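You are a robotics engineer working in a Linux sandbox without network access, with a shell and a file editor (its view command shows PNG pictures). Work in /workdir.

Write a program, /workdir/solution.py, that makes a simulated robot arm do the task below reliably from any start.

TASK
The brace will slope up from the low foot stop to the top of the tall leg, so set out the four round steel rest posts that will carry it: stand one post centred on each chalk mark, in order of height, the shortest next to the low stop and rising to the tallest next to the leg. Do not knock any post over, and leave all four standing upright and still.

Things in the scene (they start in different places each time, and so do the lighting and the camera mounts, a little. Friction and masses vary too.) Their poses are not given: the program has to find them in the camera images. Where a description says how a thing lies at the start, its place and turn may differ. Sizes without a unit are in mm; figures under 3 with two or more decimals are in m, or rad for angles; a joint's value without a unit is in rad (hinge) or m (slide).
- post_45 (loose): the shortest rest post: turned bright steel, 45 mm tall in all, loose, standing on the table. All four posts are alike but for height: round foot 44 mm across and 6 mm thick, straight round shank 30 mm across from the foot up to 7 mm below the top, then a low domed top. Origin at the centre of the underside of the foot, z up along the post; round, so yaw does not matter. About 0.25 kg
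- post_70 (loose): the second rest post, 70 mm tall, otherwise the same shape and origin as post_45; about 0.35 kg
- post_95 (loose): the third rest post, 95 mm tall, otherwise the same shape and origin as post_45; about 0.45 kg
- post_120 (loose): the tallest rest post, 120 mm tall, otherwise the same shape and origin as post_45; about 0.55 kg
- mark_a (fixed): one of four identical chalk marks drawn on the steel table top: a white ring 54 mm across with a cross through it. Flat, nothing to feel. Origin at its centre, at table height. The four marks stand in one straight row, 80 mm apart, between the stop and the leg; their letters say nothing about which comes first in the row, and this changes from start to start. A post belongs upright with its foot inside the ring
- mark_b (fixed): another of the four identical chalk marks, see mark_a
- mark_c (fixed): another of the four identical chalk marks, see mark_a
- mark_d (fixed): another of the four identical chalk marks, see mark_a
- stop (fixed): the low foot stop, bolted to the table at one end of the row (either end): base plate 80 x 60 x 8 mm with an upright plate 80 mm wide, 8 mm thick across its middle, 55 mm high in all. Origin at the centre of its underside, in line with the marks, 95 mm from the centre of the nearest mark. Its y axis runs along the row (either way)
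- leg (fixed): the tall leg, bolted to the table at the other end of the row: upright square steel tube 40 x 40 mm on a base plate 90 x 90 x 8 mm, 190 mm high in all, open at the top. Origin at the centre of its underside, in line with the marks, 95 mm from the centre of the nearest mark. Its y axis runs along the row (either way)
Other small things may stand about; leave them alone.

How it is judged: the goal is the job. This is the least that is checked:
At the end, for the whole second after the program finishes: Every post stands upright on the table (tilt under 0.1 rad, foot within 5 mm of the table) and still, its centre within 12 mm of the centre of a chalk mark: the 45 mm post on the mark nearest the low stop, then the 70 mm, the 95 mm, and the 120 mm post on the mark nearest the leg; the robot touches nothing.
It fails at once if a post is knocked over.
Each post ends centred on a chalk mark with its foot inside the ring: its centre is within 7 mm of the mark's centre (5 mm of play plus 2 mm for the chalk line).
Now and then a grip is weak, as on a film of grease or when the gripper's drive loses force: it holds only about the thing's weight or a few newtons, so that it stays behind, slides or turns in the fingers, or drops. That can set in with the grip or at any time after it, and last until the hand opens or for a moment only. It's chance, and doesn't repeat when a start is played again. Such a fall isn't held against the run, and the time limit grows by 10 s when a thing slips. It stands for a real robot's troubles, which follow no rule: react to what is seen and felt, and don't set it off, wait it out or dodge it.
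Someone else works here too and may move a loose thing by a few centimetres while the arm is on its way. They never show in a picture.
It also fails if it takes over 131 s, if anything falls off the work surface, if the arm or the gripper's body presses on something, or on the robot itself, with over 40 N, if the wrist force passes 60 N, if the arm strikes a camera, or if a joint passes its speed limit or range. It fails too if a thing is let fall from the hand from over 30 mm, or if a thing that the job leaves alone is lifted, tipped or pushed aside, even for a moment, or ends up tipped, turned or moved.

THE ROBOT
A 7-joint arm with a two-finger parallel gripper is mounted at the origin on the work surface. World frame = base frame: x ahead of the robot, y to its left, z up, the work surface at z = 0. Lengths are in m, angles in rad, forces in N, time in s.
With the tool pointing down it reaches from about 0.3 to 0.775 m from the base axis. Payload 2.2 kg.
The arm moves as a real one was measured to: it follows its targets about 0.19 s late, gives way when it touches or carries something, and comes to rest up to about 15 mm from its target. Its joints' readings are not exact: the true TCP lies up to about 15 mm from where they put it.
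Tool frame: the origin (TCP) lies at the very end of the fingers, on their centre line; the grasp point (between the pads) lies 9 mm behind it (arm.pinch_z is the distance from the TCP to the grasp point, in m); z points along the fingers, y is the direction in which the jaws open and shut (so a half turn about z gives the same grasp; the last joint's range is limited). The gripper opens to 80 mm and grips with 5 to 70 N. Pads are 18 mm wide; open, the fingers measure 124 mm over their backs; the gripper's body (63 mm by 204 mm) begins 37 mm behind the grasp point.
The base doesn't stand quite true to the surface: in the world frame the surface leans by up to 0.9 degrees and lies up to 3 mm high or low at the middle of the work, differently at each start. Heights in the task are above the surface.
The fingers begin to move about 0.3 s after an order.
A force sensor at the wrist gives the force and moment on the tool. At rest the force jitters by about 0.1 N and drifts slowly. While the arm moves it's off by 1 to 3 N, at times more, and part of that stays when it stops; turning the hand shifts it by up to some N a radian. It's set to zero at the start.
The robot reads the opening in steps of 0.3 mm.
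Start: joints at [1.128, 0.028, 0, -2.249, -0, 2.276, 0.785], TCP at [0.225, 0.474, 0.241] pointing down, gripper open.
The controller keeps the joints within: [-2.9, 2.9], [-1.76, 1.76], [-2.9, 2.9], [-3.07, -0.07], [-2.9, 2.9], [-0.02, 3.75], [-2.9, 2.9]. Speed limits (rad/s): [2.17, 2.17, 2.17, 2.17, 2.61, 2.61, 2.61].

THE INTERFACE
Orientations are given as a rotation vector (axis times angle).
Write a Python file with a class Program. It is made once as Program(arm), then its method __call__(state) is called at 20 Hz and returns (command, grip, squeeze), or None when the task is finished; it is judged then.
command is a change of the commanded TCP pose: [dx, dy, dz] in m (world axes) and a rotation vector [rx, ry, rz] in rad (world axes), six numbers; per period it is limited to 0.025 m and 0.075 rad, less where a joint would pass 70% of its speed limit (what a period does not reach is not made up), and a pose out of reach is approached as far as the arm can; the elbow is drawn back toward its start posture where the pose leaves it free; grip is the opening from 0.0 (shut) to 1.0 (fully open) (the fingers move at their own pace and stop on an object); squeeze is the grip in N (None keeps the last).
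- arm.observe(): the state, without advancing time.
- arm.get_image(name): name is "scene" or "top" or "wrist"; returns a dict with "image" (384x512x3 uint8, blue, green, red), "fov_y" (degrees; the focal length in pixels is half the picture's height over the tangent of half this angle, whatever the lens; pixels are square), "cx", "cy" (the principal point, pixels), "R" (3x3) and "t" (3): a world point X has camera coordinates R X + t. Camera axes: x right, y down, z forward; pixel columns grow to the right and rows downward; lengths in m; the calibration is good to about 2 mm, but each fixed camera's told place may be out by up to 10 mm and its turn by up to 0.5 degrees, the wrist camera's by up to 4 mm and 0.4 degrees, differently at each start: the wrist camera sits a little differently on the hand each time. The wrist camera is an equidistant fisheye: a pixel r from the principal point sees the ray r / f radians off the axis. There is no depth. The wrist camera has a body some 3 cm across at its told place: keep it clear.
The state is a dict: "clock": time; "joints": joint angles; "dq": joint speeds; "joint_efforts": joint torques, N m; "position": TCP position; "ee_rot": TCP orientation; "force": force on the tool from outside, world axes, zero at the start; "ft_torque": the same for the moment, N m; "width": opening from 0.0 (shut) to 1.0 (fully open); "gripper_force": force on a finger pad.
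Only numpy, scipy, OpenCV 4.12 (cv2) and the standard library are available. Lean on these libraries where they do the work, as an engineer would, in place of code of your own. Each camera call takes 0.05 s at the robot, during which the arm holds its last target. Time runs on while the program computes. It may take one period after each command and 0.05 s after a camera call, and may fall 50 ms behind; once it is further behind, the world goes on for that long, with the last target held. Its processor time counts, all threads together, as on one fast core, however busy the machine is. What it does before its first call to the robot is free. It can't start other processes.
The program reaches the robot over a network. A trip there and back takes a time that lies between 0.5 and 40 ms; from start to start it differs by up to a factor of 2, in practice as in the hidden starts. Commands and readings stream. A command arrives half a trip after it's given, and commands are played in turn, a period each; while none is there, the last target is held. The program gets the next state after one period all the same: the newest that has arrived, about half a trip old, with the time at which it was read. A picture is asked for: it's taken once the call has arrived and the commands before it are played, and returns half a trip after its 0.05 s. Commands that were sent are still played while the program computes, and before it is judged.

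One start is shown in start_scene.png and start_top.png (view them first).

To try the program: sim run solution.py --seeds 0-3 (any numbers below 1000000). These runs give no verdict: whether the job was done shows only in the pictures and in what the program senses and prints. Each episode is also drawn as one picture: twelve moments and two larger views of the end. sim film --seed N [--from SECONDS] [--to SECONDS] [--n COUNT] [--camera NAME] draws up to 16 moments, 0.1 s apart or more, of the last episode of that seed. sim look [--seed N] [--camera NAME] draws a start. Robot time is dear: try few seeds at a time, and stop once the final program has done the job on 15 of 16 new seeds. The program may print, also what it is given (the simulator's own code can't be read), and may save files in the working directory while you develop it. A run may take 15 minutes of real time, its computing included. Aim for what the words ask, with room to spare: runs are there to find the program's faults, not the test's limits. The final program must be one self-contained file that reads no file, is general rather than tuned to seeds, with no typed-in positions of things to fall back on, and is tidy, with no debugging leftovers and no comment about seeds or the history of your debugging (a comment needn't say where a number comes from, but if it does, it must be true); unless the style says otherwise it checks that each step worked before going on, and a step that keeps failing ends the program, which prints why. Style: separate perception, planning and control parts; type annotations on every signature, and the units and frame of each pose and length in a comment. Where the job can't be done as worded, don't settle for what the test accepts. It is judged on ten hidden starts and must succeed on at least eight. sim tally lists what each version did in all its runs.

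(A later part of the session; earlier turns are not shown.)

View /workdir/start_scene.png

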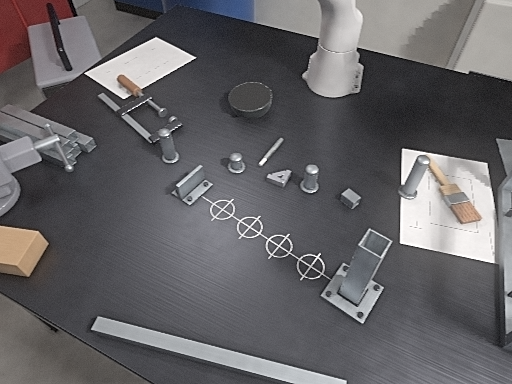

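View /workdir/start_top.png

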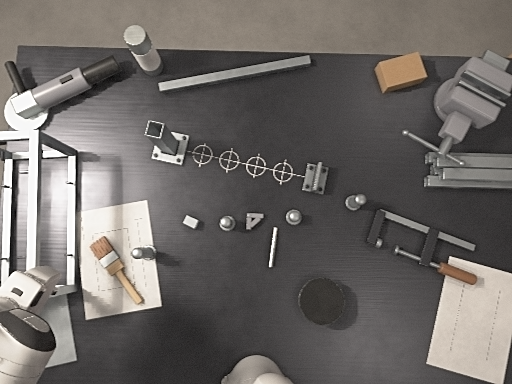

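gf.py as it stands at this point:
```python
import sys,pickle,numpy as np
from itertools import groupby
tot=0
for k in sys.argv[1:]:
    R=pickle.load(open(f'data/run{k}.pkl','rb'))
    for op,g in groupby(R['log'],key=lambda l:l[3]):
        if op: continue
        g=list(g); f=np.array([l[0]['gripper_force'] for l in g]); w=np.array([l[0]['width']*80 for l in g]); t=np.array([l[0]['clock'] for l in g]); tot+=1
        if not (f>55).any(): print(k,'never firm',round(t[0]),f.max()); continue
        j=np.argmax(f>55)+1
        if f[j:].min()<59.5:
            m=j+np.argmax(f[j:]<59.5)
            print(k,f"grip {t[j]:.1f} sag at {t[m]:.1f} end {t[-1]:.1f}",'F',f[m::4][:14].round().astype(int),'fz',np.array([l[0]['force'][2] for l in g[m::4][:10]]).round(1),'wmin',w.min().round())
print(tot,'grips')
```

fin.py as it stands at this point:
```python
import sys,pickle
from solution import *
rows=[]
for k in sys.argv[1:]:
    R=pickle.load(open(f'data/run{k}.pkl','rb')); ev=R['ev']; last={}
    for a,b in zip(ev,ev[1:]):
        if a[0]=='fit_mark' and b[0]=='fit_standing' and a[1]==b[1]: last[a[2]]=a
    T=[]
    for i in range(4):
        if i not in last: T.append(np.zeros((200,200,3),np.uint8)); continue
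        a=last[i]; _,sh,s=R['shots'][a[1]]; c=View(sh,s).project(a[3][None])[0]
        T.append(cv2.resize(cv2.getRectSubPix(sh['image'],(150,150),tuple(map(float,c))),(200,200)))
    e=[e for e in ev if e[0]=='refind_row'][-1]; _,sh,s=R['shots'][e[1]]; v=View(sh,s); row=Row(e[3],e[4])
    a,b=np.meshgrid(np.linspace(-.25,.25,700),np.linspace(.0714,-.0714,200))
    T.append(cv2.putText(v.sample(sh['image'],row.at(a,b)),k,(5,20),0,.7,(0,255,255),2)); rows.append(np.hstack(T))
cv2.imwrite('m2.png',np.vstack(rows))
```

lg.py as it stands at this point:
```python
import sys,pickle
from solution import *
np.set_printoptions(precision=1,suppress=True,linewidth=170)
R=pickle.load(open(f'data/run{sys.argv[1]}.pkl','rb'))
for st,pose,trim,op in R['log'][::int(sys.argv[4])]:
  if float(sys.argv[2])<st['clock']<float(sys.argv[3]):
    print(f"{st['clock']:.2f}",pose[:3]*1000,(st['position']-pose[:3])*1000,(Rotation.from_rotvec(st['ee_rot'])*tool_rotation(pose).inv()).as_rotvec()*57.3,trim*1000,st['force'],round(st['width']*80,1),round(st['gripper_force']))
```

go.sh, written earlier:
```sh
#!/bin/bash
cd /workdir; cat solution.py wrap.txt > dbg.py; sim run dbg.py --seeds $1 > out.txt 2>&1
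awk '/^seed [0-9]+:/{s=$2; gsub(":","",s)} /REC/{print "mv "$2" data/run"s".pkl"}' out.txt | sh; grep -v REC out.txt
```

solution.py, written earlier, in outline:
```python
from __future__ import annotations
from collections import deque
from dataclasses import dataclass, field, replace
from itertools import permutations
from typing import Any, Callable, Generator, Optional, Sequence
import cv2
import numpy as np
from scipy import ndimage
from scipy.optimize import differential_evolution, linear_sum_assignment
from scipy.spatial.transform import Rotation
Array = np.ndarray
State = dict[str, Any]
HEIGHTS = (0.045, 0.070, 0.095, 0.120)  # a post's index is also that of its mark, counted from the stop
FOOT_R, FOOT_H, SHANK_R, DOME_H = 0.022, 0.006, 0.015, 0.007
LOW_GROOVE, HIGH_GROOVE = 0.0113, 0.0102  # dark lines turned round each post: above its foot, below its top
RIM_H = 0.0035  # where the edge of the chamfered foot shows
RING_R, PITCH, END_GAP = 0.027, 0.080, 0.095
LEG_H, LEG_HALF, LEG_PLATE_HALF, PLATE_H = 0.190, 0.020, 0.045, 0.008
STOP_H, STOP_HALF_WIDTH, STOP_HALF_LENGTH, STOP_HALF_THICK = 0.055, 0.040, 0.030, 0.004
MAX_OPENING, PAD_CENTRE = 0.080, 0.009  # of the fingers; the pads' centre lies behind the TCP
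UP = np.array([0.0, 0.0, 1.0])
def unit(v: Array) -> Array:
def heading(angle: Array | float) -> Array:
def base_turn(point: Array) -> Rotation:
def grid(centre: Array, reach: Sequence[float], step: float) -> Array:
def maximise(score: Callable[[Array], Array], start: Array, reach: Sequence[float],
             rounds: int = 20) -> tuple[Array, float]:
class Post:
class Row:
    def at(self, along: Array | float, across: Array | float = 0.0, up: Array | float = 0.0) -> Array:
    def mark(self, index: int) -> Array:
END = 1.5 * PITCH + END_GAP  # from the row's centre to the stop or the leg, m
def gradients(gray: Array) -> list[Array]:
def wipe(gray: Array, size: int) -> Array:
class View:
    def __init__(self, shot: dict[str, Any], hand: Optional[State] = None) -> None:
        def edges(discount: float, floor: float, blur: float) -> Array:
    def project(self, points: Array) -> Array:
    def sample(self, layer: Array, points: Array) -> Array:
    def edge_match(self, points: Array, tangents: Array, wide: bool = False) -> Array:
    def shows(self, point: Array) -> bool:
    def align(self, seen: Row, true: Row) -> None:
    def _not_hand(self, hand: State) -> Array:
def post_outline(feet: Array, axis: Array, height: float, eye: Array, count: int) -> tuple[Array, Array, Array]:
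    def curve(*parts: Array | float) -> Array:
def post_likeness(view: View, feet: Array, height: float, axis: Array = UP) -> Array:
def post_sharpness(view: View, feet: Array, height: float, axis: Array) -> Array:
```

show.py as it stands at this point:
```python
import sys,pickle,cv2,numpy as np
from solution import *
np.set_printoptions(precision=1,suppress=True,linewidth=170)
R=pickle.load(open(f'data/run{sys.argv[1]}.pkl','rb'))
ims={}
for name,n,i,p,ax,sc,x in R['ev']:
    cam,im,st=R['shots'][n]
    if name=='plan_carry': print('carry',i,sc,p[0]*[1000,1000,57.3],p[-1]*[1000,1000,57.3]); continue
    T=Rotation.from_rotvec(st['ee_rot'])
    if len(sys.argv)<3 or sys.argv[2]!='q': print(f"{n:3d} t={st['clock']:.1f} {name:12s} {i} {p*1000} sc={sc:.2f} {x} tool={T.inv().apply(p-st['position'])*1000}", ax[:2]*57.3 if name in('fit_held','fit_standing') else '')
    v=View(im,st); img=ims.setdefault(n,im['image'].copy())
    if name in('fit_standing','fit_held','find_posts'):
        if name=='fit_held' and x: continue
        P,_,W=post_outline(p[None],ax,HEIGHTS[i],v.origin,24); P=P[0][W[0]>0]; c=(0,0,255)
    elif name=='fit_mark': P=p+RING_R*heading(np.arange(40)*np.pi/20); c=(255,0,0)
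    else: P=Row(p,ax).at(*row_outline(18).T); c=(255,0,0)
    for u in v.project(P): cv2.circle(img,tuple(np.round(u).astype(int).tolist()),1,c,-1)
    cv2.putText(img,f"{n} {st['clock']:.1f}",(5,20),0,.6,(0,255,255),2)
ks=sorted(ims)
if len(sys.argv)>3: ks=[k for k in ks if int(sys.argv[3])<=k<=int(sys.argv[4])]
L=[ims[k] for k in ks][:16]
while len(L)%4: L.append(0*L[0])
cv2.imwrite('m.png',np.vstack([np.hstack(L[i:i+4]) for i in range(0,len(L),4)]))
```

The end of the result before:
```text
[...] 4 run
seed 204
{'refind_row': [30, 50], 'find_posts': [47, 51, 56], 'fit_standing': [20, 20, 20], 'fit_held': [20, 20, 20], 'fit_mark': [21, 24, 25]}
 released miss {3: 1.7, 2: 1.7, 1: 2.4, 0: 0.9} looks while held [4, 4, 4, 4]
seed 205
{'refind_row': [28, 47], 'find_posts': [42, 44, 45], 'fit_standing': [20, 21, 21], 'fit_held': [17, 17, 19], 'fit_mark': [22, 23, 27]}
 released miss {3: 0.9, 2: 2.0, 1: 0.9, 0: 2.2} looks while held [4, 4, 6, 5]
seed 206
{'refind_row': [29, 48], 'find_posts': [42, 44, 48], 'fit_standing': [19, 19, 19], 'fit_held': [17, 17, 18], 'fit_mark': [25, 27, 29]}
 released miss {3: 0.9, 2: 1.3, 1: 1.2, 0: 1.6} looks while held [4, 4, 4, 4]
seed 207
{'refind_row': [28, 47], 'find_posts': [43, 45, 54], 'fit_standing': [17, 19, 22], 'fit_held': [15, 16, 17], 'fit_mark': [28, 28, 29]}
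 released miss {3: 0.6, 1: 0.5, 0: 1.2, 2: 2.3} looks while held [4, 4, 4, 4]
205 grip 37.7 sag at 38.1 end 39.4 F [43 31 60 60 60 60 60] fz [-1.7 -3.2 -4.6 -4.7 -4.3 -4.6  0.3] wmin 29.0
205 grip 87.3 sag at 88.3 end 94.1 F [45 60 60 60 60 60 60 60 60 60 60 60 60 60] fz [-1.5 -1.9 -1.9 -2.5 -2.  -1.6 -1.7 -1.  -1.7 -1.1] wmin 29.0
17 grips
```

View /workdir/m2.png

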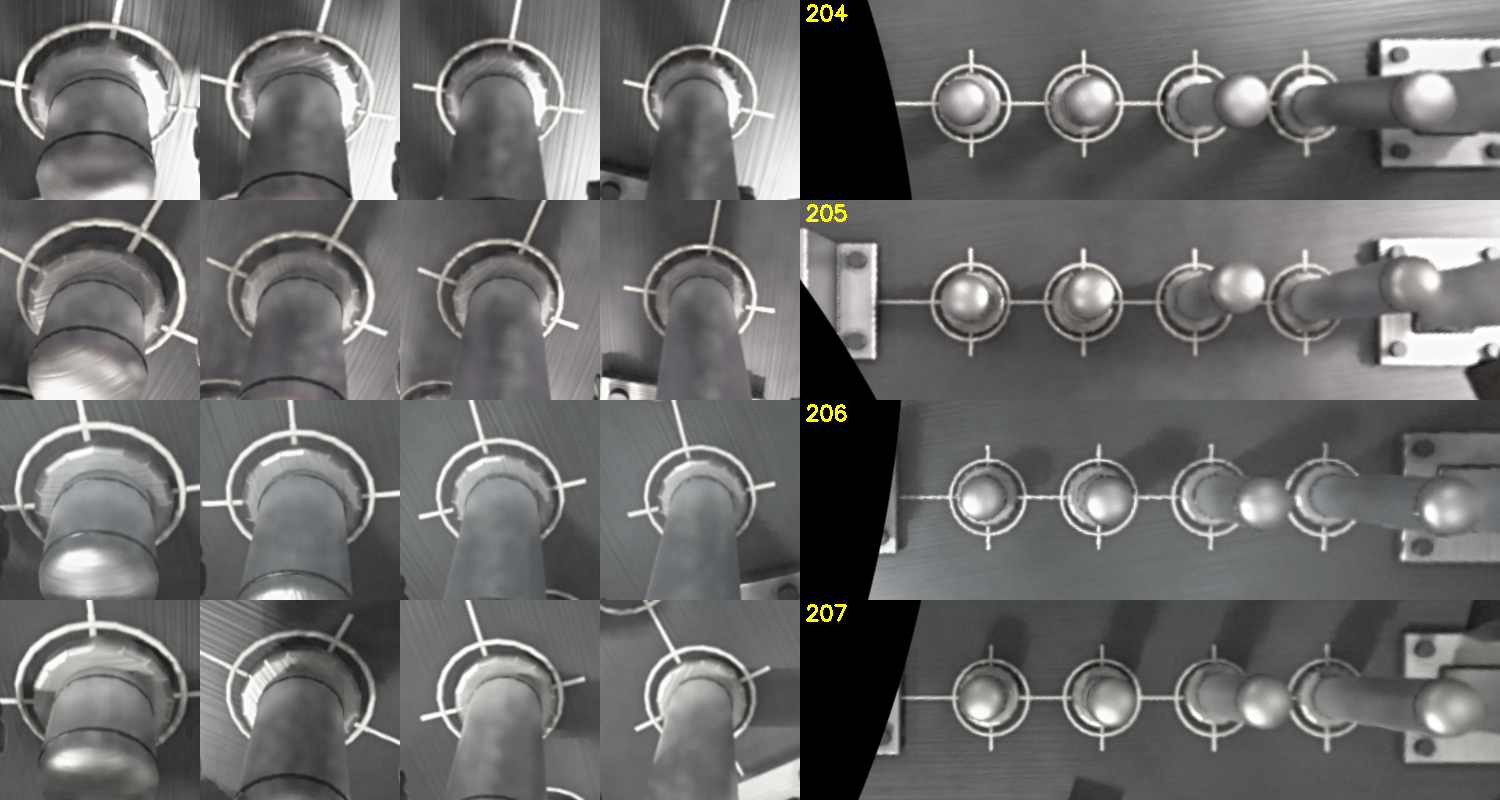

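```bash
cd /workdir && ./go.sh 208-211 | grep -v "is set" && python3 sm.py 208 209 210 211 | grep -v carry; python3 gf.py 208 209 210 211; python3 fin.py 208 209 210 211
```

View /workdir/m2.png

```text
seed 208: ran (81.63 s, 11.22 s of it while the program computed)
  peaks (forces smoothed over 0.04 s; joint_speed as a share of its limit): {'wrist_N': 6.12, 'joint_speed': 0.58}
  printed:
      79.3 s  rough distances from the marks, mm: 2.8, 3.5, 4.1, 2.2
      79.3 s  all four posts stand on their marks
seed 209: ran (99.72 s, 13.1 s of it while the program computed)
  peaks (forces smoothed over 0.04 s; joint_speed as a share of its limit): {'wrist_N': 6.99, 'joint_speed': 0.46}
  printed:
      53.0 s  the grip is weak; taking a new one
      80.3 s  the grip is weak; taking a new one
      97.4 s  rough distances from the marks, mm: 0.5, 2.7, 2.2, 2.0
      97.4 s  all four posts stand on their marks
seed 210: ran (81.56 s, 11.46 s of it while the program computed)
  peaks (forces smoothed over 0.04 s; joint_speed as a share of its limit): {'wrist_N': 6.8, 'joint_speed': 0.58}; upsets: ['post_45 was moved 23 mm at 16.1 s']
  printed:
      79.2 s  rough distances from the marks, mm: 4.5, 3.6, 7.1, 1.0
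      79.2 s  all four posts stand on their marks
seed 211: ran (80.93 s, 11.75 s of it while the program computed)
  peaks (forces smoothed over 0.04 s; joint_speed as a share of its limit): {'wrist_N': 6.08, 'joint_speed': 0.54}; upsets: ['post_45 was moved 22 mm at 22.1 s']
  printed:
      78.5 s  rough distances from the marks, mm: 3.4, 6.8, 6.3, 1.9
      78.5 s  all four posts stand on their marks
seed 208 drawn, picture: /workdir/pics/film_70_208.png
seed 209 drawn, picture: /workdir/pics/film_70_209.png
seed 210 drawn, picture: /workdir/pics/film_70_210.png
seed 211 drawn, picture: /workdir/pics/film_70_211.png
4 run
seed 208
{'refind_row': [30, 48], 'find_posts': [38, 40, 43], 'fit_standing': [12, 14, 15], 'fit_held': [11, 13, 13], 'fit_mark': [25, 29, 29]}
 released miss {3: 1.0, 2: 1.6, 1: 1.2, 0: 1.6} looks while held [4, 4, 4, 4]
seed 209
{'refind_row': [30, 50], 'find_posts': [44, 48, 55], 'fit_standing': [21, 23, 24], 'fit_held': [16, 16, 17], 'fit_mark': [23, 27, 30]}
 released miss {3: 0.8, 2: 1.2, 1: 1.8, 0: 1.7} looks while held [4, 4, 4, 4]
seed 210
{'refind_row': [29, 48], 'find_posts': [43, 43, 49], 'fit_standing': [20, 20, 21], 'fit_held': [15, 18, 19], 'fit_mark': [29, 30, 31]}
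 released miss {3: 1.7, 2: 2.2, 1: 1.4, 0: 1.8} looks while held [4, 4, 4, 4]
seed 211
{'refind_row': [29, 48], 'find_posts': [43, 47, 48], 'fit_standing': [19, 19, 19], 'fit_held': [15, 15, 16], 'fit_mark': [24, 27, 28]}
 released miss {3: 1.0, 2: 1.9, 1: 0.3, 0: 1.5} looks while held [4, 4, 4, 4]
209 grip 51.7 sag at 52.6 end 55.3 F [55 45 45 45 45 45 45 45 45 45 45 45 45 45] fz [-3.2 -3.2 -3.9 -3.5 -3.5 -3.3 -3.4 -3.7 -3.4 -3.3] wmin 29.0
209 grip 79.3 sag at 79.8 end 81.7 F [26 60 60 60 60 60 60 60 60 60] fz [-2.8 -2.3 -2.2 -2.2 -2.  -2.1 -1.8 -2.3 -2.3  1.7] wmin 29.0
211 grip 34.2 sag at 38.0 end 39.4 F [40 60 60 60 60 60] fz [-4.2 -4.3 -4.3 -3.8 -1.2 -0.6] wmin 29.0
18 grips
```

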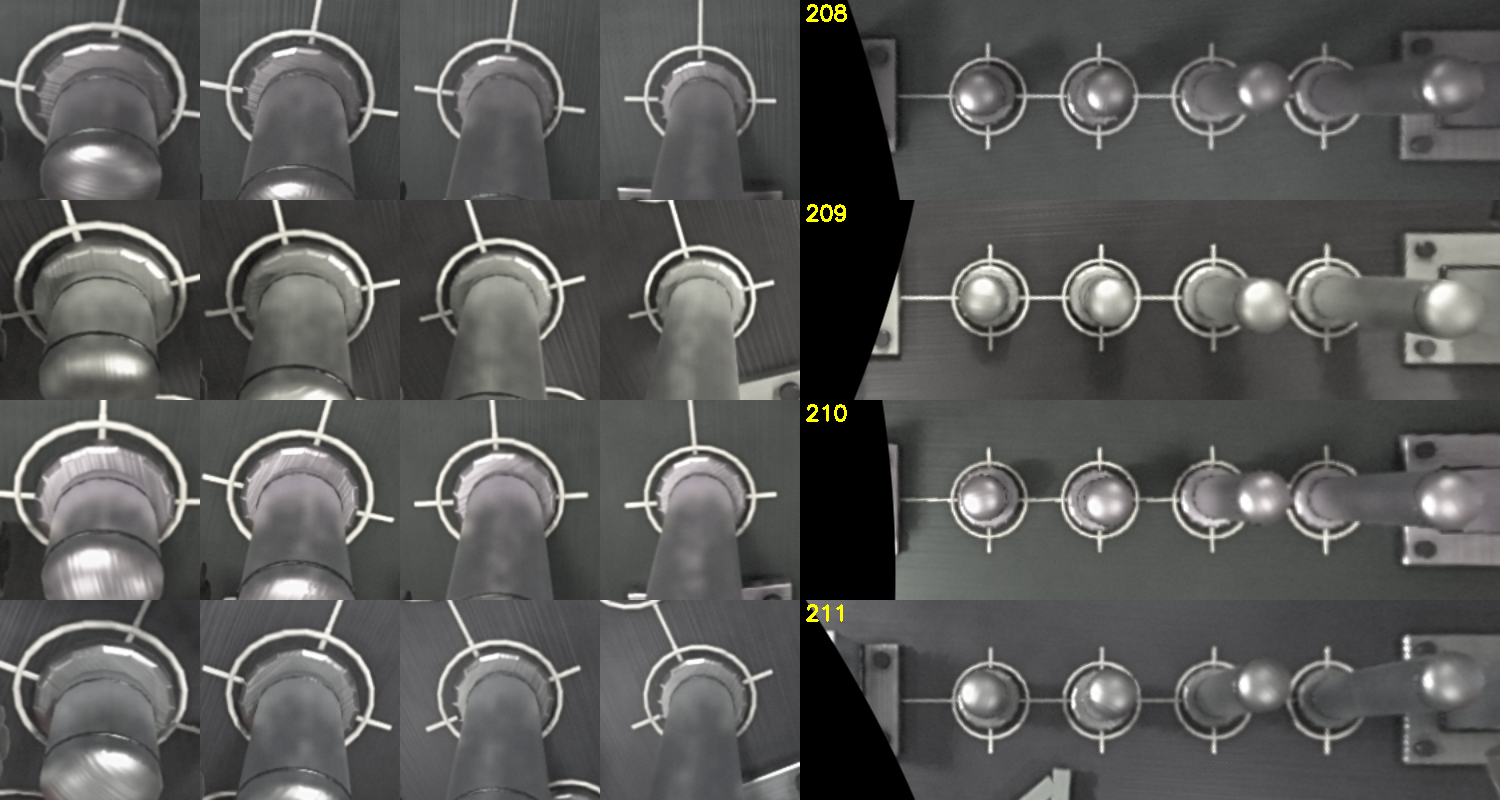

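```bash
cd /workdir && python3 - <<'EOF'
import pickle,numpy as np
np.set_printoptions(precision=1,suppress=True,linewidth=170)
R=pickle.load(open(f'/workdir/data/run208.pkl','rb'))
for name,n,i,p,ax,sc,x in R['ev']:
    st=R['shots'][n][2]
    if name=='fit_standing' and sc<.175: print(f"{st['clock']:.1f}",i,p*1000,round(sc,3),st['position']*1000)
EOF
md5sum solution.py; sim run solution.py --seeds 212-215 | tee out2.txt | grep -v "is set"; python3 - <<'EOF'
import re,cv2,numpy as np
f=re.findall(r'picture: (\S+)',open('/workdir/out2.txt').read())
I=[cv2.imread(p)[675:] for p in f]
cv2.imwrite('/workdir/m2.png',np.vstack([np.hstack([cv2.putText(i[:330,:600].copy(),str(212+2*r+c),(5,50),0,.8,(0,255,255),2) for c,i in enumerate(I[2*r:2*r+2])]) for r in range(2)]+[np.hstack([cv2.resize(i[100:330,750:1050],(300,230)) for i in I])]))
EOF
```

View /workdir/m2.png

```text
26.1 3 [620.  -49.1   6.6] 0.17 [623.3 -46.6  99.7]
29.6 2 [ 379.1 -359.4    6.8] 0.159 [ 384.8 -364.3  230.5]
63.7 1 [636.9 117.7   7.7] 0.141 [429.9  79.4 230.2]
63.7 3 [624.1 -44.6   6.5] 0.115 [429.9  79.4 230.2]
76.2 0 [646.4 195.3   9.1] 0.15 [645.6 195.6  23.4]
63f10420b917cac41434f4e1e9482c6a  solution.py
seed 212: ran (94.56 s, 12.51 s of it while the program computed)
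  peaks (forces smoothed over 0.04 s; joint_speed as a share of its limit): {'wrist_N': 7.95, 'joint_speed': 0.54}
  printed:
      57.5 s  the grip is weak; taking a new one
      92.2 s  rough distances from the marks, mm: 4.1, 2.2, 2.2, 1.8
      92.2 s  all four posts stand on their marks
seed 213: ran (92.2 s, 12.22 s of it while the program computed)
  peaks (forces smoothed over 0.04 s; joint_speed as a share of its limit): {'wrist_N': 8.35, 'joint_speed': 0.45}
  printed:
      36.5 s  the grip is weak; taking a new one
      89.9 s  rough distances from the marks, mm: 3.4, 2.1, 0.3, 2.1
      89.9 s  all four posts stand on their marks
seed 214: ran (92.03 s, 12.39 s of it while the program computed)
  peaks (forces smoothed over 0.04 s; joint_speed as a share of its limit): {'wrist_N': 6.91, 'joint_speed': 0.45}; upsets: ['post_45 was moved 24 mm at 13.2 s']
  printed:
      68.9 s  the grip is weak; taking a new one
      89.7 s  rough distances from the marks, mm: 1.0, 7.1, 3.6, 3.3
      89.7 s  all four posts stand on their marks
seed 215: ran (86.72 s, 11.49 s of it while the program computed)
  peaks (forces smoothed over 0.04 s; joint_speed as a share of its limit): {'wrist_N': 7.55, 'joint_speed': 0.36}; upsets: ['post_45 was moved 25 mm at 11.1 s']
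  printed:
      84.4 s  rough distances from the marks, mm: 0.5, 4.0, 4.2, 1.8
      84.4 s  all four posts stand on their marks
seed 212 drawn, picture: /workdir/pics/film_74_212.png
seed 213 drawn, picture: /workdir/pics/film_74_213.png
seed 214 drawn, picture: /workdir/pics/film_74_214.png
seed 215 drawn, picture: /workdir/pics/film_74_215.png
4 run
```

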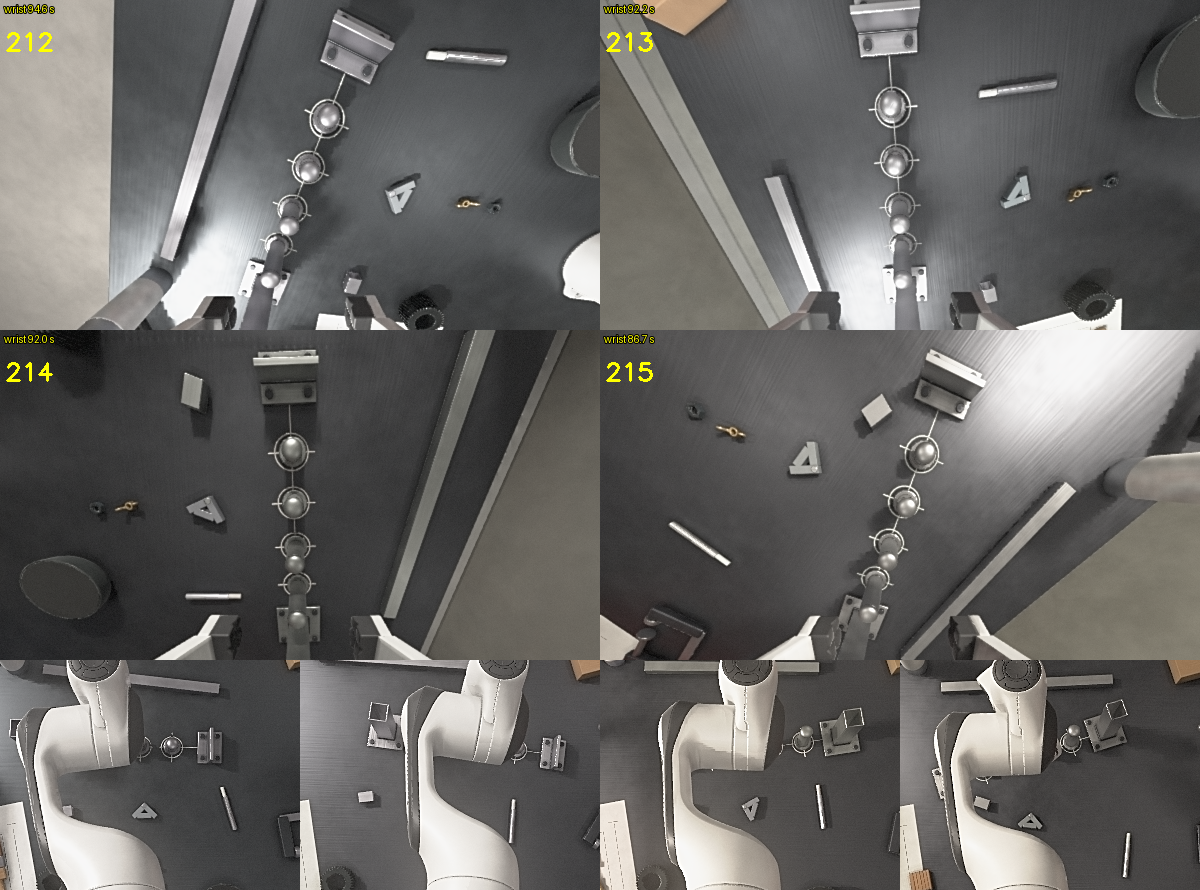

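```bash
cd /workdir && md5sum solution.py; sim tally | cut -c1-220 | tail -70
```

```text
63f10420b917cac41434f4e1e9482c6a  solution.py
versions 1-5: 23 runs
version 6, dbg.py: 3 runs, on seeds 1-3; peak wrist force 24 N, highest fall 0 mm, largest shift of a thing to be left alone 0 mm
version 7, sv.py: 8 runs, on seeds 9-16; peak wrist force 2 N, highest fall 0 mm, largest shift of a thing to be left alone 0 mm
version 8, dbg.py: 1 runs, on seeds 12; peak wrist force 8 N, highest fall 1 mm, largest shift of a thing to be left alone 4 mm
version 9, dbg.py: 4 runs, on seeds 13-16; peak wrist force 7 N, highest fall 2 mm, largest shift of a thing to be left alone 5 mm
version 10, dbg.py: 1 runs, on seeds 15; peak wrist force 6 N, highest fall 26 mm, largest shift of a thing to be left alone 23 mm
version 11, dbg.py: 1 runs, on seeds 12; peak wrist force 7 N, highest fall 0 mm, largest shift of a thing to be left alone 0 mm
version 12, dbg.py: 4 runs, on seeds 100-103; peak wrist force 8 N, highest fall 0 mm, largest shift of a thing to be left alone 0 mm
version 13, dbg.py: 4 runs, on seeds 102,104-106; peak wrist force 7 N, highest fall 0 mm, largest shift of a thing to be left alone 0 mm
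version 14, dbg.py: 8 runs, on seeds 107-114; peak wrist force 7 N, highest fall 0 mm, largest shift of a thing to be left alone 0 mm
version 15, fake.py: 1 runs, on seeds 108; peak wrist force 9 N, highest fall 0 mm, largest shift of a thing to be left alone 0 mm
version 16, dbg.py: 12 runs, on seeds 200-211; peak wrist force 8 N, highest fall 0 mm, largest shift of a thing to be left alone 1 mm
version 17, solution.py as it stands: 4 runs, on seeds 212-215; peak wrist force 8 N, highest fall 0 mm, largest shift of a thing to be left alone 0 mm
```

```bash
cd /workdir && sim tally --help 2>&1 | head; ls -t pics | grep -E "_(13|14|15|16)\.png"; python3 sm.py 13 14 16 | grep -E "seed|carry"; cat > cmp.py <<'EOF'
import sys,pickle
from solution import *
for k in sys.argv[1:]:
    R=pickle.load(open(f'data/run{k}.pkl','rb'))
    for e in R['ev']:
        if e[0]=='plan_carry':
            c=Clutter(0.); c.gaps=ndimage.distance_transform_edt(~e[4])*c.STEP; p=e[3]
            f=lambda q: round(1000*min(c.gap(np.array([np.r_[q[:2],0]+x*heading(q[2])+y*heading(q[2]+np.pi/2) for x in(-.01,0,.01) for y in(-.045,-.038,-.03,.03,.038,.045)]))))
            print(k,e[2],'lift',e[5],'foot gap on path',round(c.gap(p).min()*1000-22),'finger gap pick/place',f(p[0]),f(p[-1]))
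EOF
python3 cmp.py 13 14 16
```

```text
usage: sim tally [-h] [program]

positional arguments:
  program

options:
  -h, --help  show this help message and exit
part_0_15.png
film_40_15.png
film_39_16.png
film_39_15.png
film_39_14.png
film_39_13.png
film_34_16.png
film_34_15.png
film_34_14.png
film_34_13.png
seed 13
  carry 3 0.045 room 29 pick room 29 yaw [-66.8 -66.1]
  carry 2 0.045 room 42 pick room 190 yaw [-77.1 -78.5]
  carry 1 0.045 room 28 pick room 28 yaw [-25.  -54.2]
  carry 0 0.045 room 26 pick room 26 yaw [-122.1  -97.7]
seed 14
  carry 3 0.045 room 29 pick room 110 yaw [-63.9 -67.8]
  carry 2 0.045 room 42 pick room 52 yaw [-68.  -69.4]
  carry 1 0.045 room 30 pick room 31 yaw [-64.2 -65.4]
  carry 0 0.045 room 27 pick room 35 yaw [ 60.8 -84. ]
seed 16
  carry 3 0.045 room 22 pick room 22 yaw [-38.5 -63.3]
  carry 2 0.045 room 29 pick room 124 yaw [-63.2 -64.3]
  carry 1 0.045 room 42 pick room 99 yaw [-51.5 -57. ]
  carry 0 0.045 room 45 pick room 68 yaw [-70.2 -69.3]
13 3 lift 0.045 foot gap on path 9 finger gap pick/place 9 17
13 2 lift 0.045 foot gap on path 9 finger gap pick/place 15 85
13 1 lift 0.045 foot gap on path 17 finger gap pick/place 23 117
13 0 lift 0.045 foot gap on path 20 finger gap pick/place 36 44
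14 3 lift 0.045 foot gap on path 8 finger gap pick/place 44 6
14 2 lift 0.045 foot gap on path -22 finger gap pick/place 11 85
14 1 lift 0.045 foot gap on path 28 finger gap pick/place 33 97
14 0 lift 0.045 foot gap on path -19 finger gap pick/place 5 49
16 3 lift 0.045 foot gap on path -19 finger gap pick/place 0 13
16 2 lift 0.045 foot gap on path -1 finger gap pick/place 15 30
16 1 lift 0.045 foot gap on path 20 finger gap pick/place 42 31
16 0 lift 0.045 foot gap on path 16 finger gap pick/place 21 49
```

```bash
cd /workdir && python3 - <<'EOF'
import cv2,numpy as np,pickle
O=[];T=[]
for k in (13,14,15,16):
    f=cv2.imread(f'pics/film_39_{k}.png'); a=f[0:225,0:300]; b=f[450:675,900:1200]
    top0=pickle.load(open(f'data/run{k}.pkl','rb'))['shots'][0][1]['image']
    end=cv2.resize(f[675:,600:],(512,384),interpolation=cv2.INTER_AREA)
    g=lambda i:cv2.cvtColor(i,cv2.COLOR_BGR2GRAY)
    d=np.dstack([g(end),g(end),g(top0)])
    O.append(cv2.putText(cv2.resize(d[90:330,80:440],None,fx=2,fy=2,interpolation=cv2.INTER_CUBIC),str(k),(5,25),0,.9,(0,255,255),2))
    d=np.dstack([g(b),g(b),g(a)]); T.append(cv2.resize(d[50:185,60:260],(720,486),interpolation=cv2.INTER_CUBIC))
    print(f.shape)
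cv2.imwrite('m2.png',np.vstack([np.hstack(O[:2]),np.hstack(O[2:])])); cv2.imwrite('m3.png',np.vstack([np.hstack(T[:2]),np.hstack(T[2:])]))
EOF
```

View /workdir/m2.png

View /workdir/m3.png

```text
(1125, 1200, 3)
(1125, 1200, 3)
(1125, 1200, 3)
(1125, 1200, 3)
```

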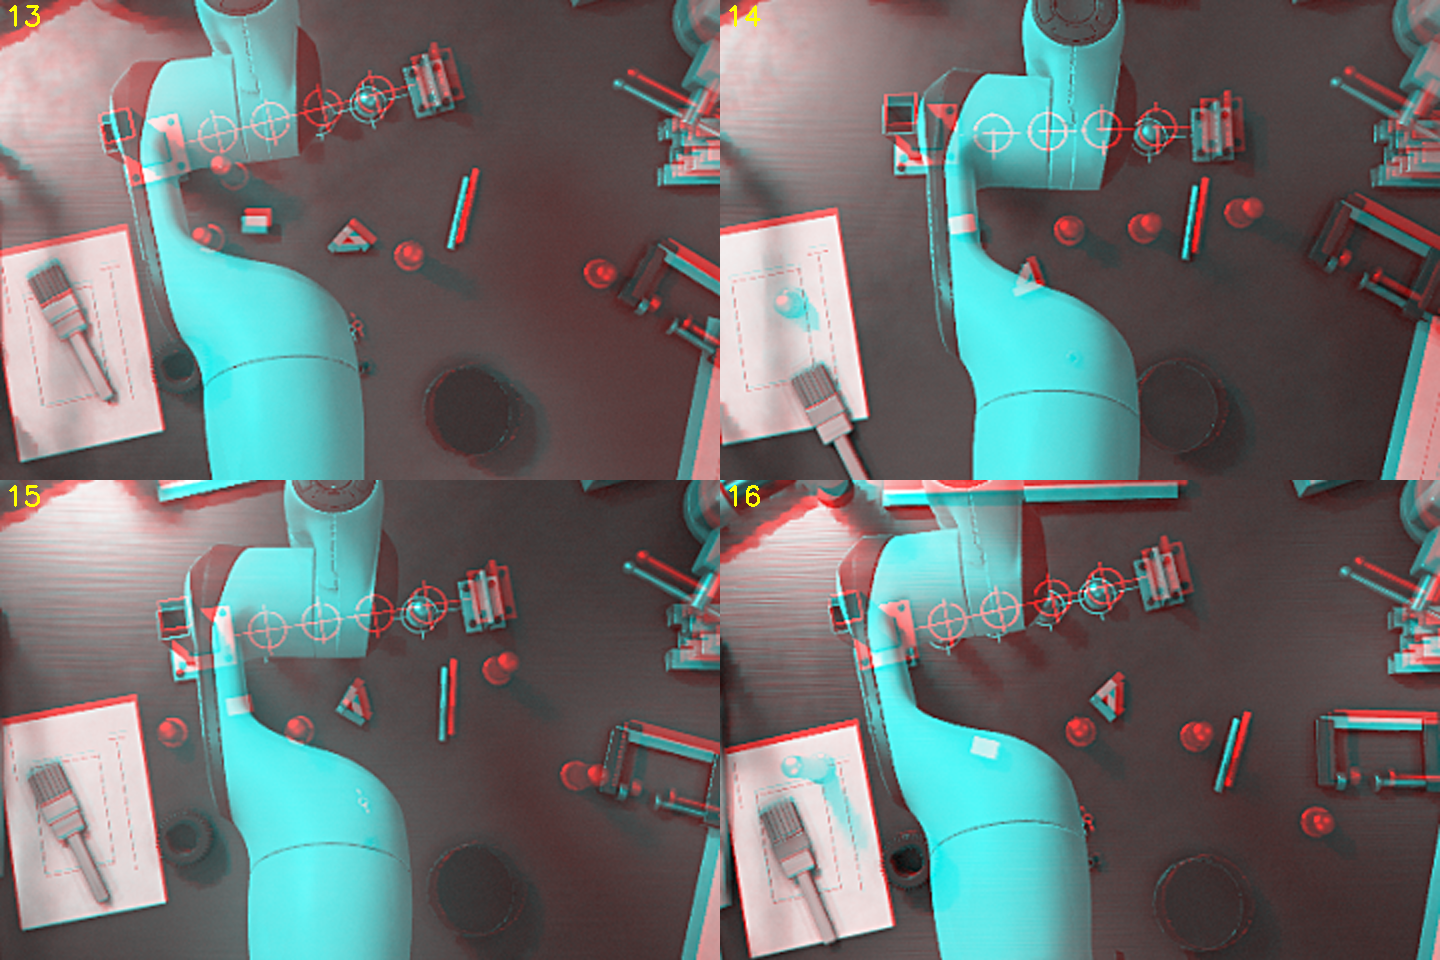

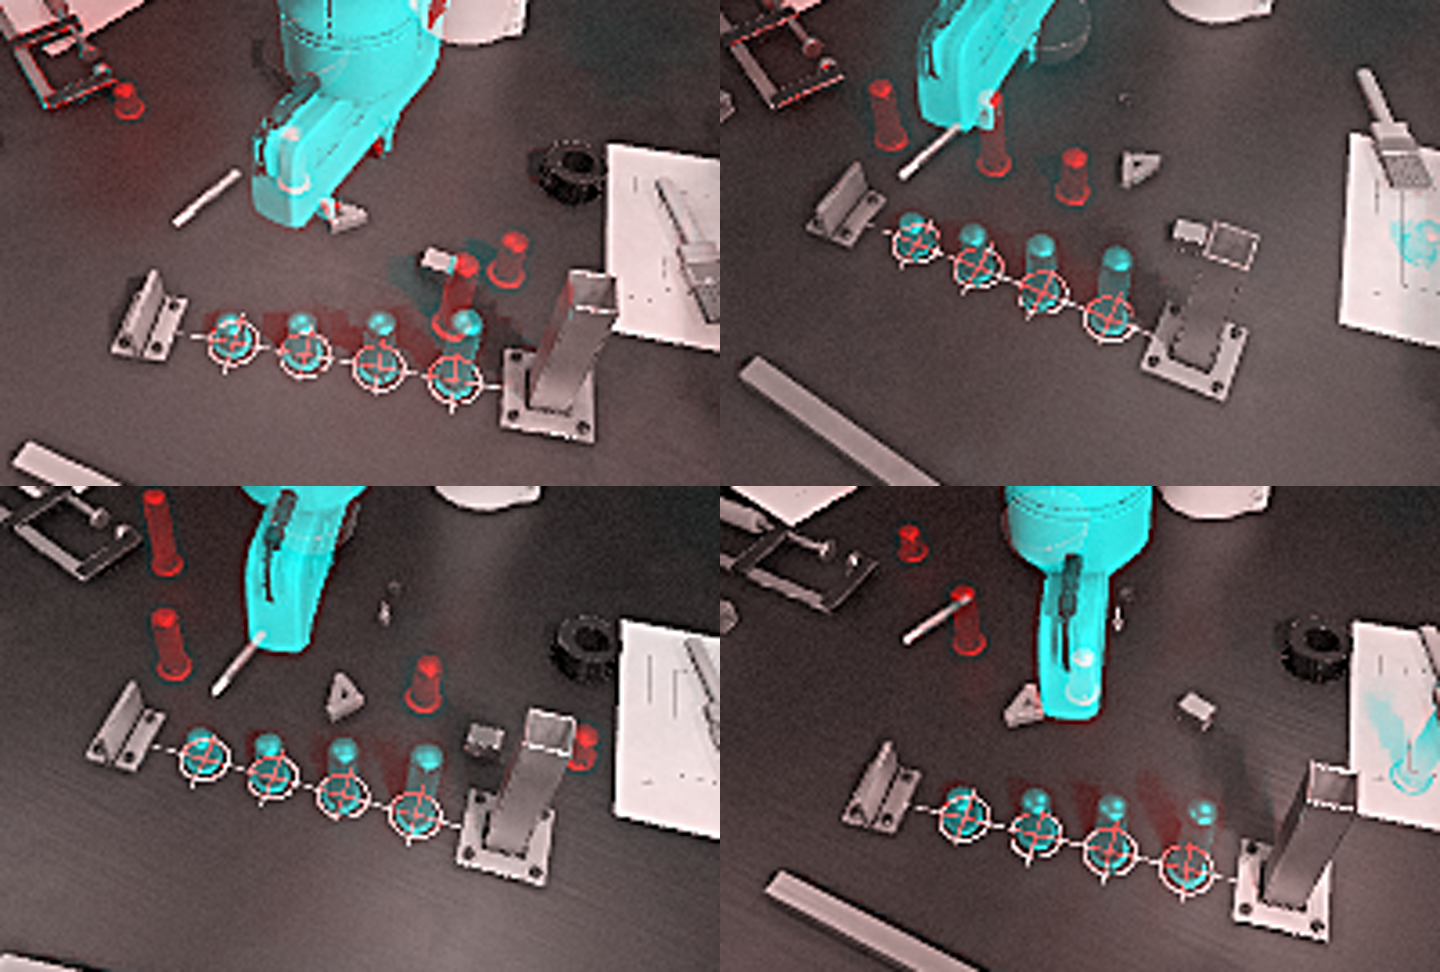

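```bash
cd /workdir && python3 - <<'EOF'
import pickle,cv2,numpy as np
from solution import *
R=pickle.load(open('data/run13.pkl','rb'))
S=[(s[2]['clock'],s) for s in R['shots'] if 66<s[2]['clock']<80]
ims=[cv2.putText(s[1]['image'].copy(),f'{t:.1f}',(5,20),0,.7,(0,255,255),2) for t,s in S][:5]
e=[e for e in R['ev'] if e[0]=='plan_carry' and e[2]==0][0]
c=Clutter(0.); c.gaps=ndimage.distance_transform_edt(~e[4])*c.STEP
v=View(*S[0][1][1:]); cells=grid(np.r_[e[3][0,:2],0.012],(.192,.256),.001)[::-1,::-1][:384,:512]
im=v.sample(S[0][1][1]['image'],cells); t=c.gap(cells)<.0015; im[t]=im[t]*.6+(0,0,100)
for q in e[3]: cv2.circle(im,(int(256-(q[1]-e[3][0,1])*1000),int(192-(q[0]-e[3][0,0])*1000)),2,(0,255,0))
ims=(ims+[ims[0]*0]*5)[:5]+[im]
cv2.imwrite('m2.png',np.vstack([np.hstack(ims[:3]),np.hstack(ims[3:])]))
print(e[3][[0,3,6,10,20,-1]])
EOF
python3 lg.py 13 71 81 4 | cut -c1-55,100-
```

View /workdir/m2.png

```text
[[ 0.3898553  -0.38958022 -2.13172603]
 [ 0.39711114 -0.32081429 -2.07643503]
 [ 0.40110695 -0.26542499 -2.03221901]
 [ 0.40407955 -0.20939689 -1.98703299]
 [ 0.42282162 -0.13308607 -1.91350942]
 [ 0.67932341 -0.04527029 -1.70441644]]
71.13 [ 388.9 -392.7  142.1] [-2.7  2.7 55.1] [-0.3 -0.7 -0.1  0.9] 60.1 0
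71.33 [ 389.4 -393.   103. ] [-4.3  2.9 52.6] [-0.4 -0.8  0.  -0.1] 60.1 0
71.53 [ 389.8 -393.3   71.1] [-4.3  3.2 44.1] [-0.4  0.  -0.4  0.4] 60.1 0
71.73 [ 389.9 -393.4   64. ] [-5.1  3.9 15.8] [-0.2  0.4 -0.1 -0.8] 60.1 0
71.93 [ 389.9 -393.4   64. ] [-4.3  2.9 -1.7] [-0.   0.4 -0.3 -0.4] 60.1 0
72.13 [ 389.9 -393.4   64. ] [-1.4  0.3 -1.4] [-0.1  0.1 -0.3  0.5] 60.1 0
72.33 [ 389.9 -393.4   64. ] [ 1.  -1.4  0.4] [-0.2 -0.2 -0.3  0.3] 60.1 0
72.92 [ 389.9 -393.2   61.7] [ 1.5 -1.1  2.5] [-0.1 -0.  -0.  -0.1] 60.1 0
73.12 [ 389.8 -392.1   51.1] [ 1.1 -1.7 12.8] [-0.  -0.1 -0.5  0.2] 60.1 0
73.33 [ 389.8 -390.9   39.6] [ 0.1 -0.4 17.8] [ 0.1 -0.3 -0.2  0.1] 60.1 0
73.53 [ 389.7 -389.8   28.1] [-0.7  0.3 16.3] [ 0.2 -0.2 -0.9 -0.2] 60.1 0
73.72 [ 389.7 -388.9   18.9] [-2.1  0.8 12.3] [0.2 0.1 0.2  0.2] 60.1 0
73.92 [ 389.7 -388.8   18.1] [-1.8  1.4  2.5] [0.1 0.1 0.  -0.1] 60.1 0
74.12 [ 389.7 -388.8   18.1] [-0.6  1.  -1.6] [0.1 0.1 0.1  0. ] 60.1 0
74.71 [ 389.8 -389.3   19.3] [ 0.4 -0.1 -2. ] [ 0.1 -0.4 -0.1  0.3] 60.1 0
74.91 [ 389.9 -389.6   20. ] [ 0.3  0.2 -2.7] [ 0.1 -0.3 -0.   0.1] 60.1 0
75.11 [ 389.9 -389.6   20. ] [ 0.7 -0.1 -1.9] [-0.  -0.1 -0.3 -0.2] 60.1 0
75.31 [ 389.9 -389.6   20. ] [ 1.  -0.5 -1. ] [-0.1 -0.1 -0.1  0.2] 60.1 0
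75.56 [ 389.9 -389.6   20. ] [ 1.1 -0.8 -0.5] [-0.1 -0.2 -0.2  0.2] 60.1 0
75.76 [ 389.9 -389.6   20. ] [ 1.  -0.9 -0.5] [-0.1 -0.1 -0.1  0.3] 58.8 0
75.96 [ 389.9 -389.6   20. ] [ 1.  -0.9 -0.6] [-0.1 -0.2 -0.1  0.3] 41.0 0
76.16 [ 389.9 -389.6   20. ] [ 1.  -0.9 -0.5] [-0.1 -0.   0.2 -0.1] 28.9 60
76.36 [ 389.9 -389.6   23. ] [ 1.  -0.9 -3.5] [-0.1 -0. 0.2 0.3] 28.9 60
76.56 [ 389.9 -389.6   36.9] [  1.   -0.9 -17.3] [-0.1  1.6 -0.2 -3.2] 28.9 60
76.76 [ 389.9 -389.6   51.9] [  0.5  -0.2 -28.5] [0.1 0  -0.1 -5.5] 28.9 60
76.96 [ 389.9 -389.6   64. ] [  1.5  -0.7 -26.6] [0.3 07  0.3 -5.7] 28.9 60
77.16 [ 389.9 -389.6   65. ] [  2.2  -0.5 -10.4] [0.3 02  0.6 -2.6] 28.9 60
77.36 [ 389.9 -389.6   65. ] [ 2.9 -1.6  2.7] [-0.2 -0.6 -0.4 -1.5] 28.9 60
77.56 [ 389.9 -389.6   65. ] [ 0.  -0.9  3.9] [-0.1 -0.2 -0.6 -2.3] 28.9 60
77.97 [ 390.8 -381.3   65. ] [-2.4 -7.3  2.5] [ 0.1 -0.1 -0.2 -2.2] 28.9 60
78.17 [ 393.8 -355.2   64.8] [ -4.5 -30.    1.3] [ 0.2  0.8 -1.2 -2.2] 28.9 60
78.38 [ 396.5 -327.6   64.8] [ -3.7 -37.9  -3.6] [ 0.3  1.5 -0.7 -2.8] 28.9 60
78.58 [ 398.8 -300.    64.9] [ -0.7 -35.6  -4.6] [ 0.3  1.9 -0.2 -2.7] 28.9 60
78.78 [ 400.7 -272.3   64.9] [  0.1 -34.1  -2.9] [ 0.3  1.7 -0.3 -2.1] 28.9 60
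78.97 [ 402.2 -244.6   65. ] [ -0.7 -34.2  -1.7] [ 0.2  1.4 -0.4 -2.7] 28.9 60
79.17 [ 403.7 -217.    65. ] [ -1.5 -34.3  -1.2] [ 0.1  0.9  0.6 -2.9] 28.9 60
79.38 [ 405.5 -189.3   65.1] [ -2.3 -34.   -0.8] [ 0.1  0.8 -0.5 -3. ] 28.9 60
79.58 [ 409.3 -161.9   65.2] [ -4.9 -33.7  -0.4] [ 0.   0.9 -0.1 -2.5] 28.9 60
79.78 [ 420.1 -136.6   65.4] [-13.  -31.5   0.2] [-0.   1.5 -0.1 -1.6] 28.9 60
79.97 [ 441.3 -119.1   65.5] [-26.9 -22.6   1. ] [-0.1  1.4 -0.  -2.5] 28.9 60
80.17 [ 466.8 -108.3   65.6] [-36.3 -12.8   4.5] [-0.1  0.1  0.3 -3. ] 28.9 60
80.38 [493.2 -99.9  65.7] [-38.4  -9.5   7.7] [-0.1 -0.2  0.3 -2. ] 28.9 60
80.58 [519.8 -92.3  65.8] [-38.4  -9.2   7.4] [-0.1 -0.1 -0.5 -2.8] 28.9 60
80.78 [546.5 -84.9  65.8] [-38.2  -8.8   6.1] [-0.  -0.2 -0.3 -2.9] 28.9 60
80.97 [573.2 -77.4  65.9] [-38.   -8.4   5.2] [ 0.1 -0.2 -0.7 -2.7] 28.9 60
```

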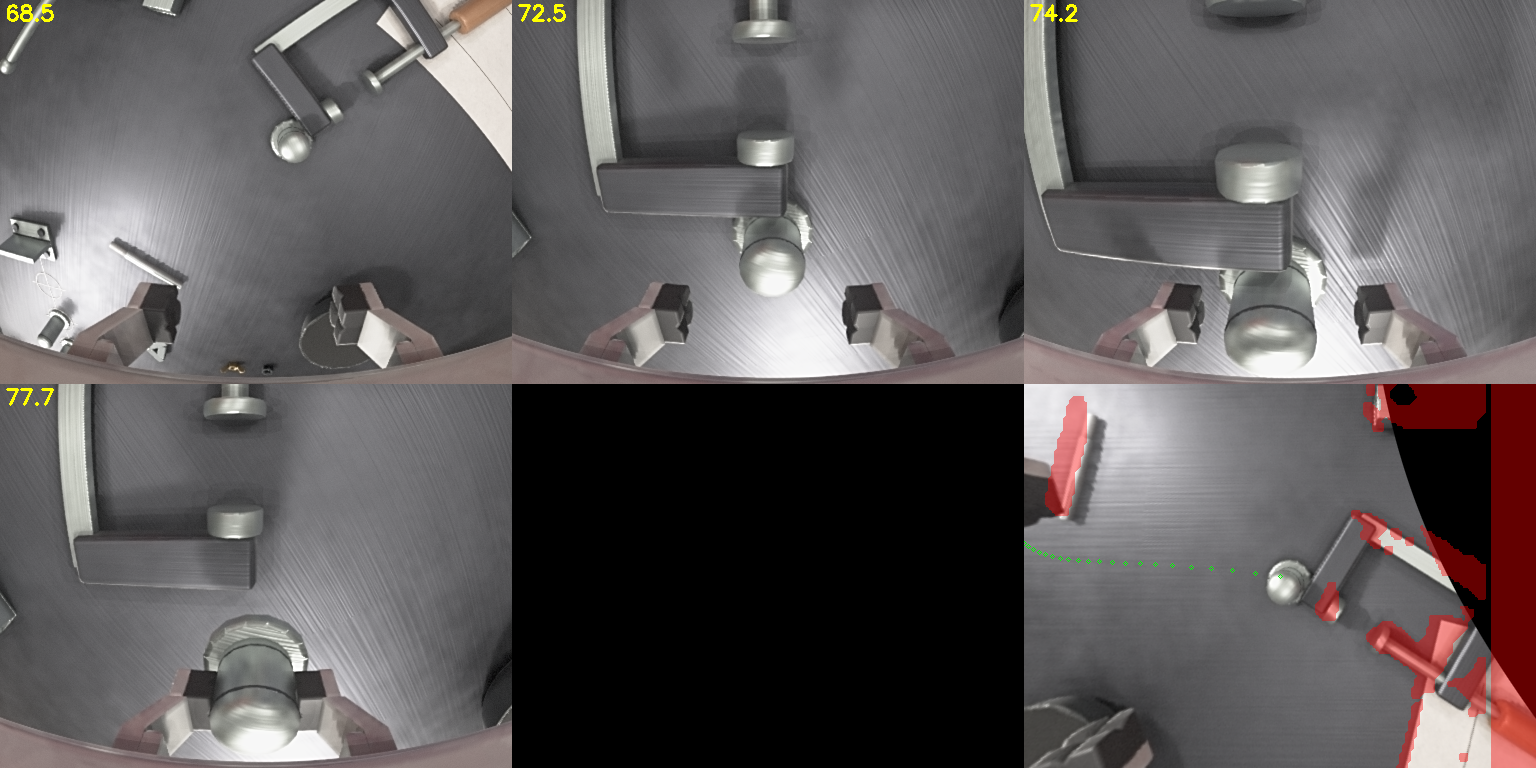

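```bash
cd /workdir && python3 - <<'EOF'
import pickle,numpy as np
R=pickle.load(open('data/run13.pkl','rb'))
for name,n,i,p,ax,sc,x in R['ev']:
    if i==0 and name in('find_posts','fit_standing'): print(round(R['shots'][n][2]['clock'],1),name,(p*1000).round())
EOF
md5sum solution.py
```

```text
6.7 find_posts [ 410. -376.    5.]
68.5 fit_standing [ 388. -392.    5.]
72.5 fit_standing [ 389. -389.    3.]
74.2 fit_standing [ 390. -390.    5.]
86.7 fit_standing [680. -43.   4.]
89.8 fit_standing [681. -48.   6.]
63f10420b917cac41434f4e1e9482c6a  solution.py
```

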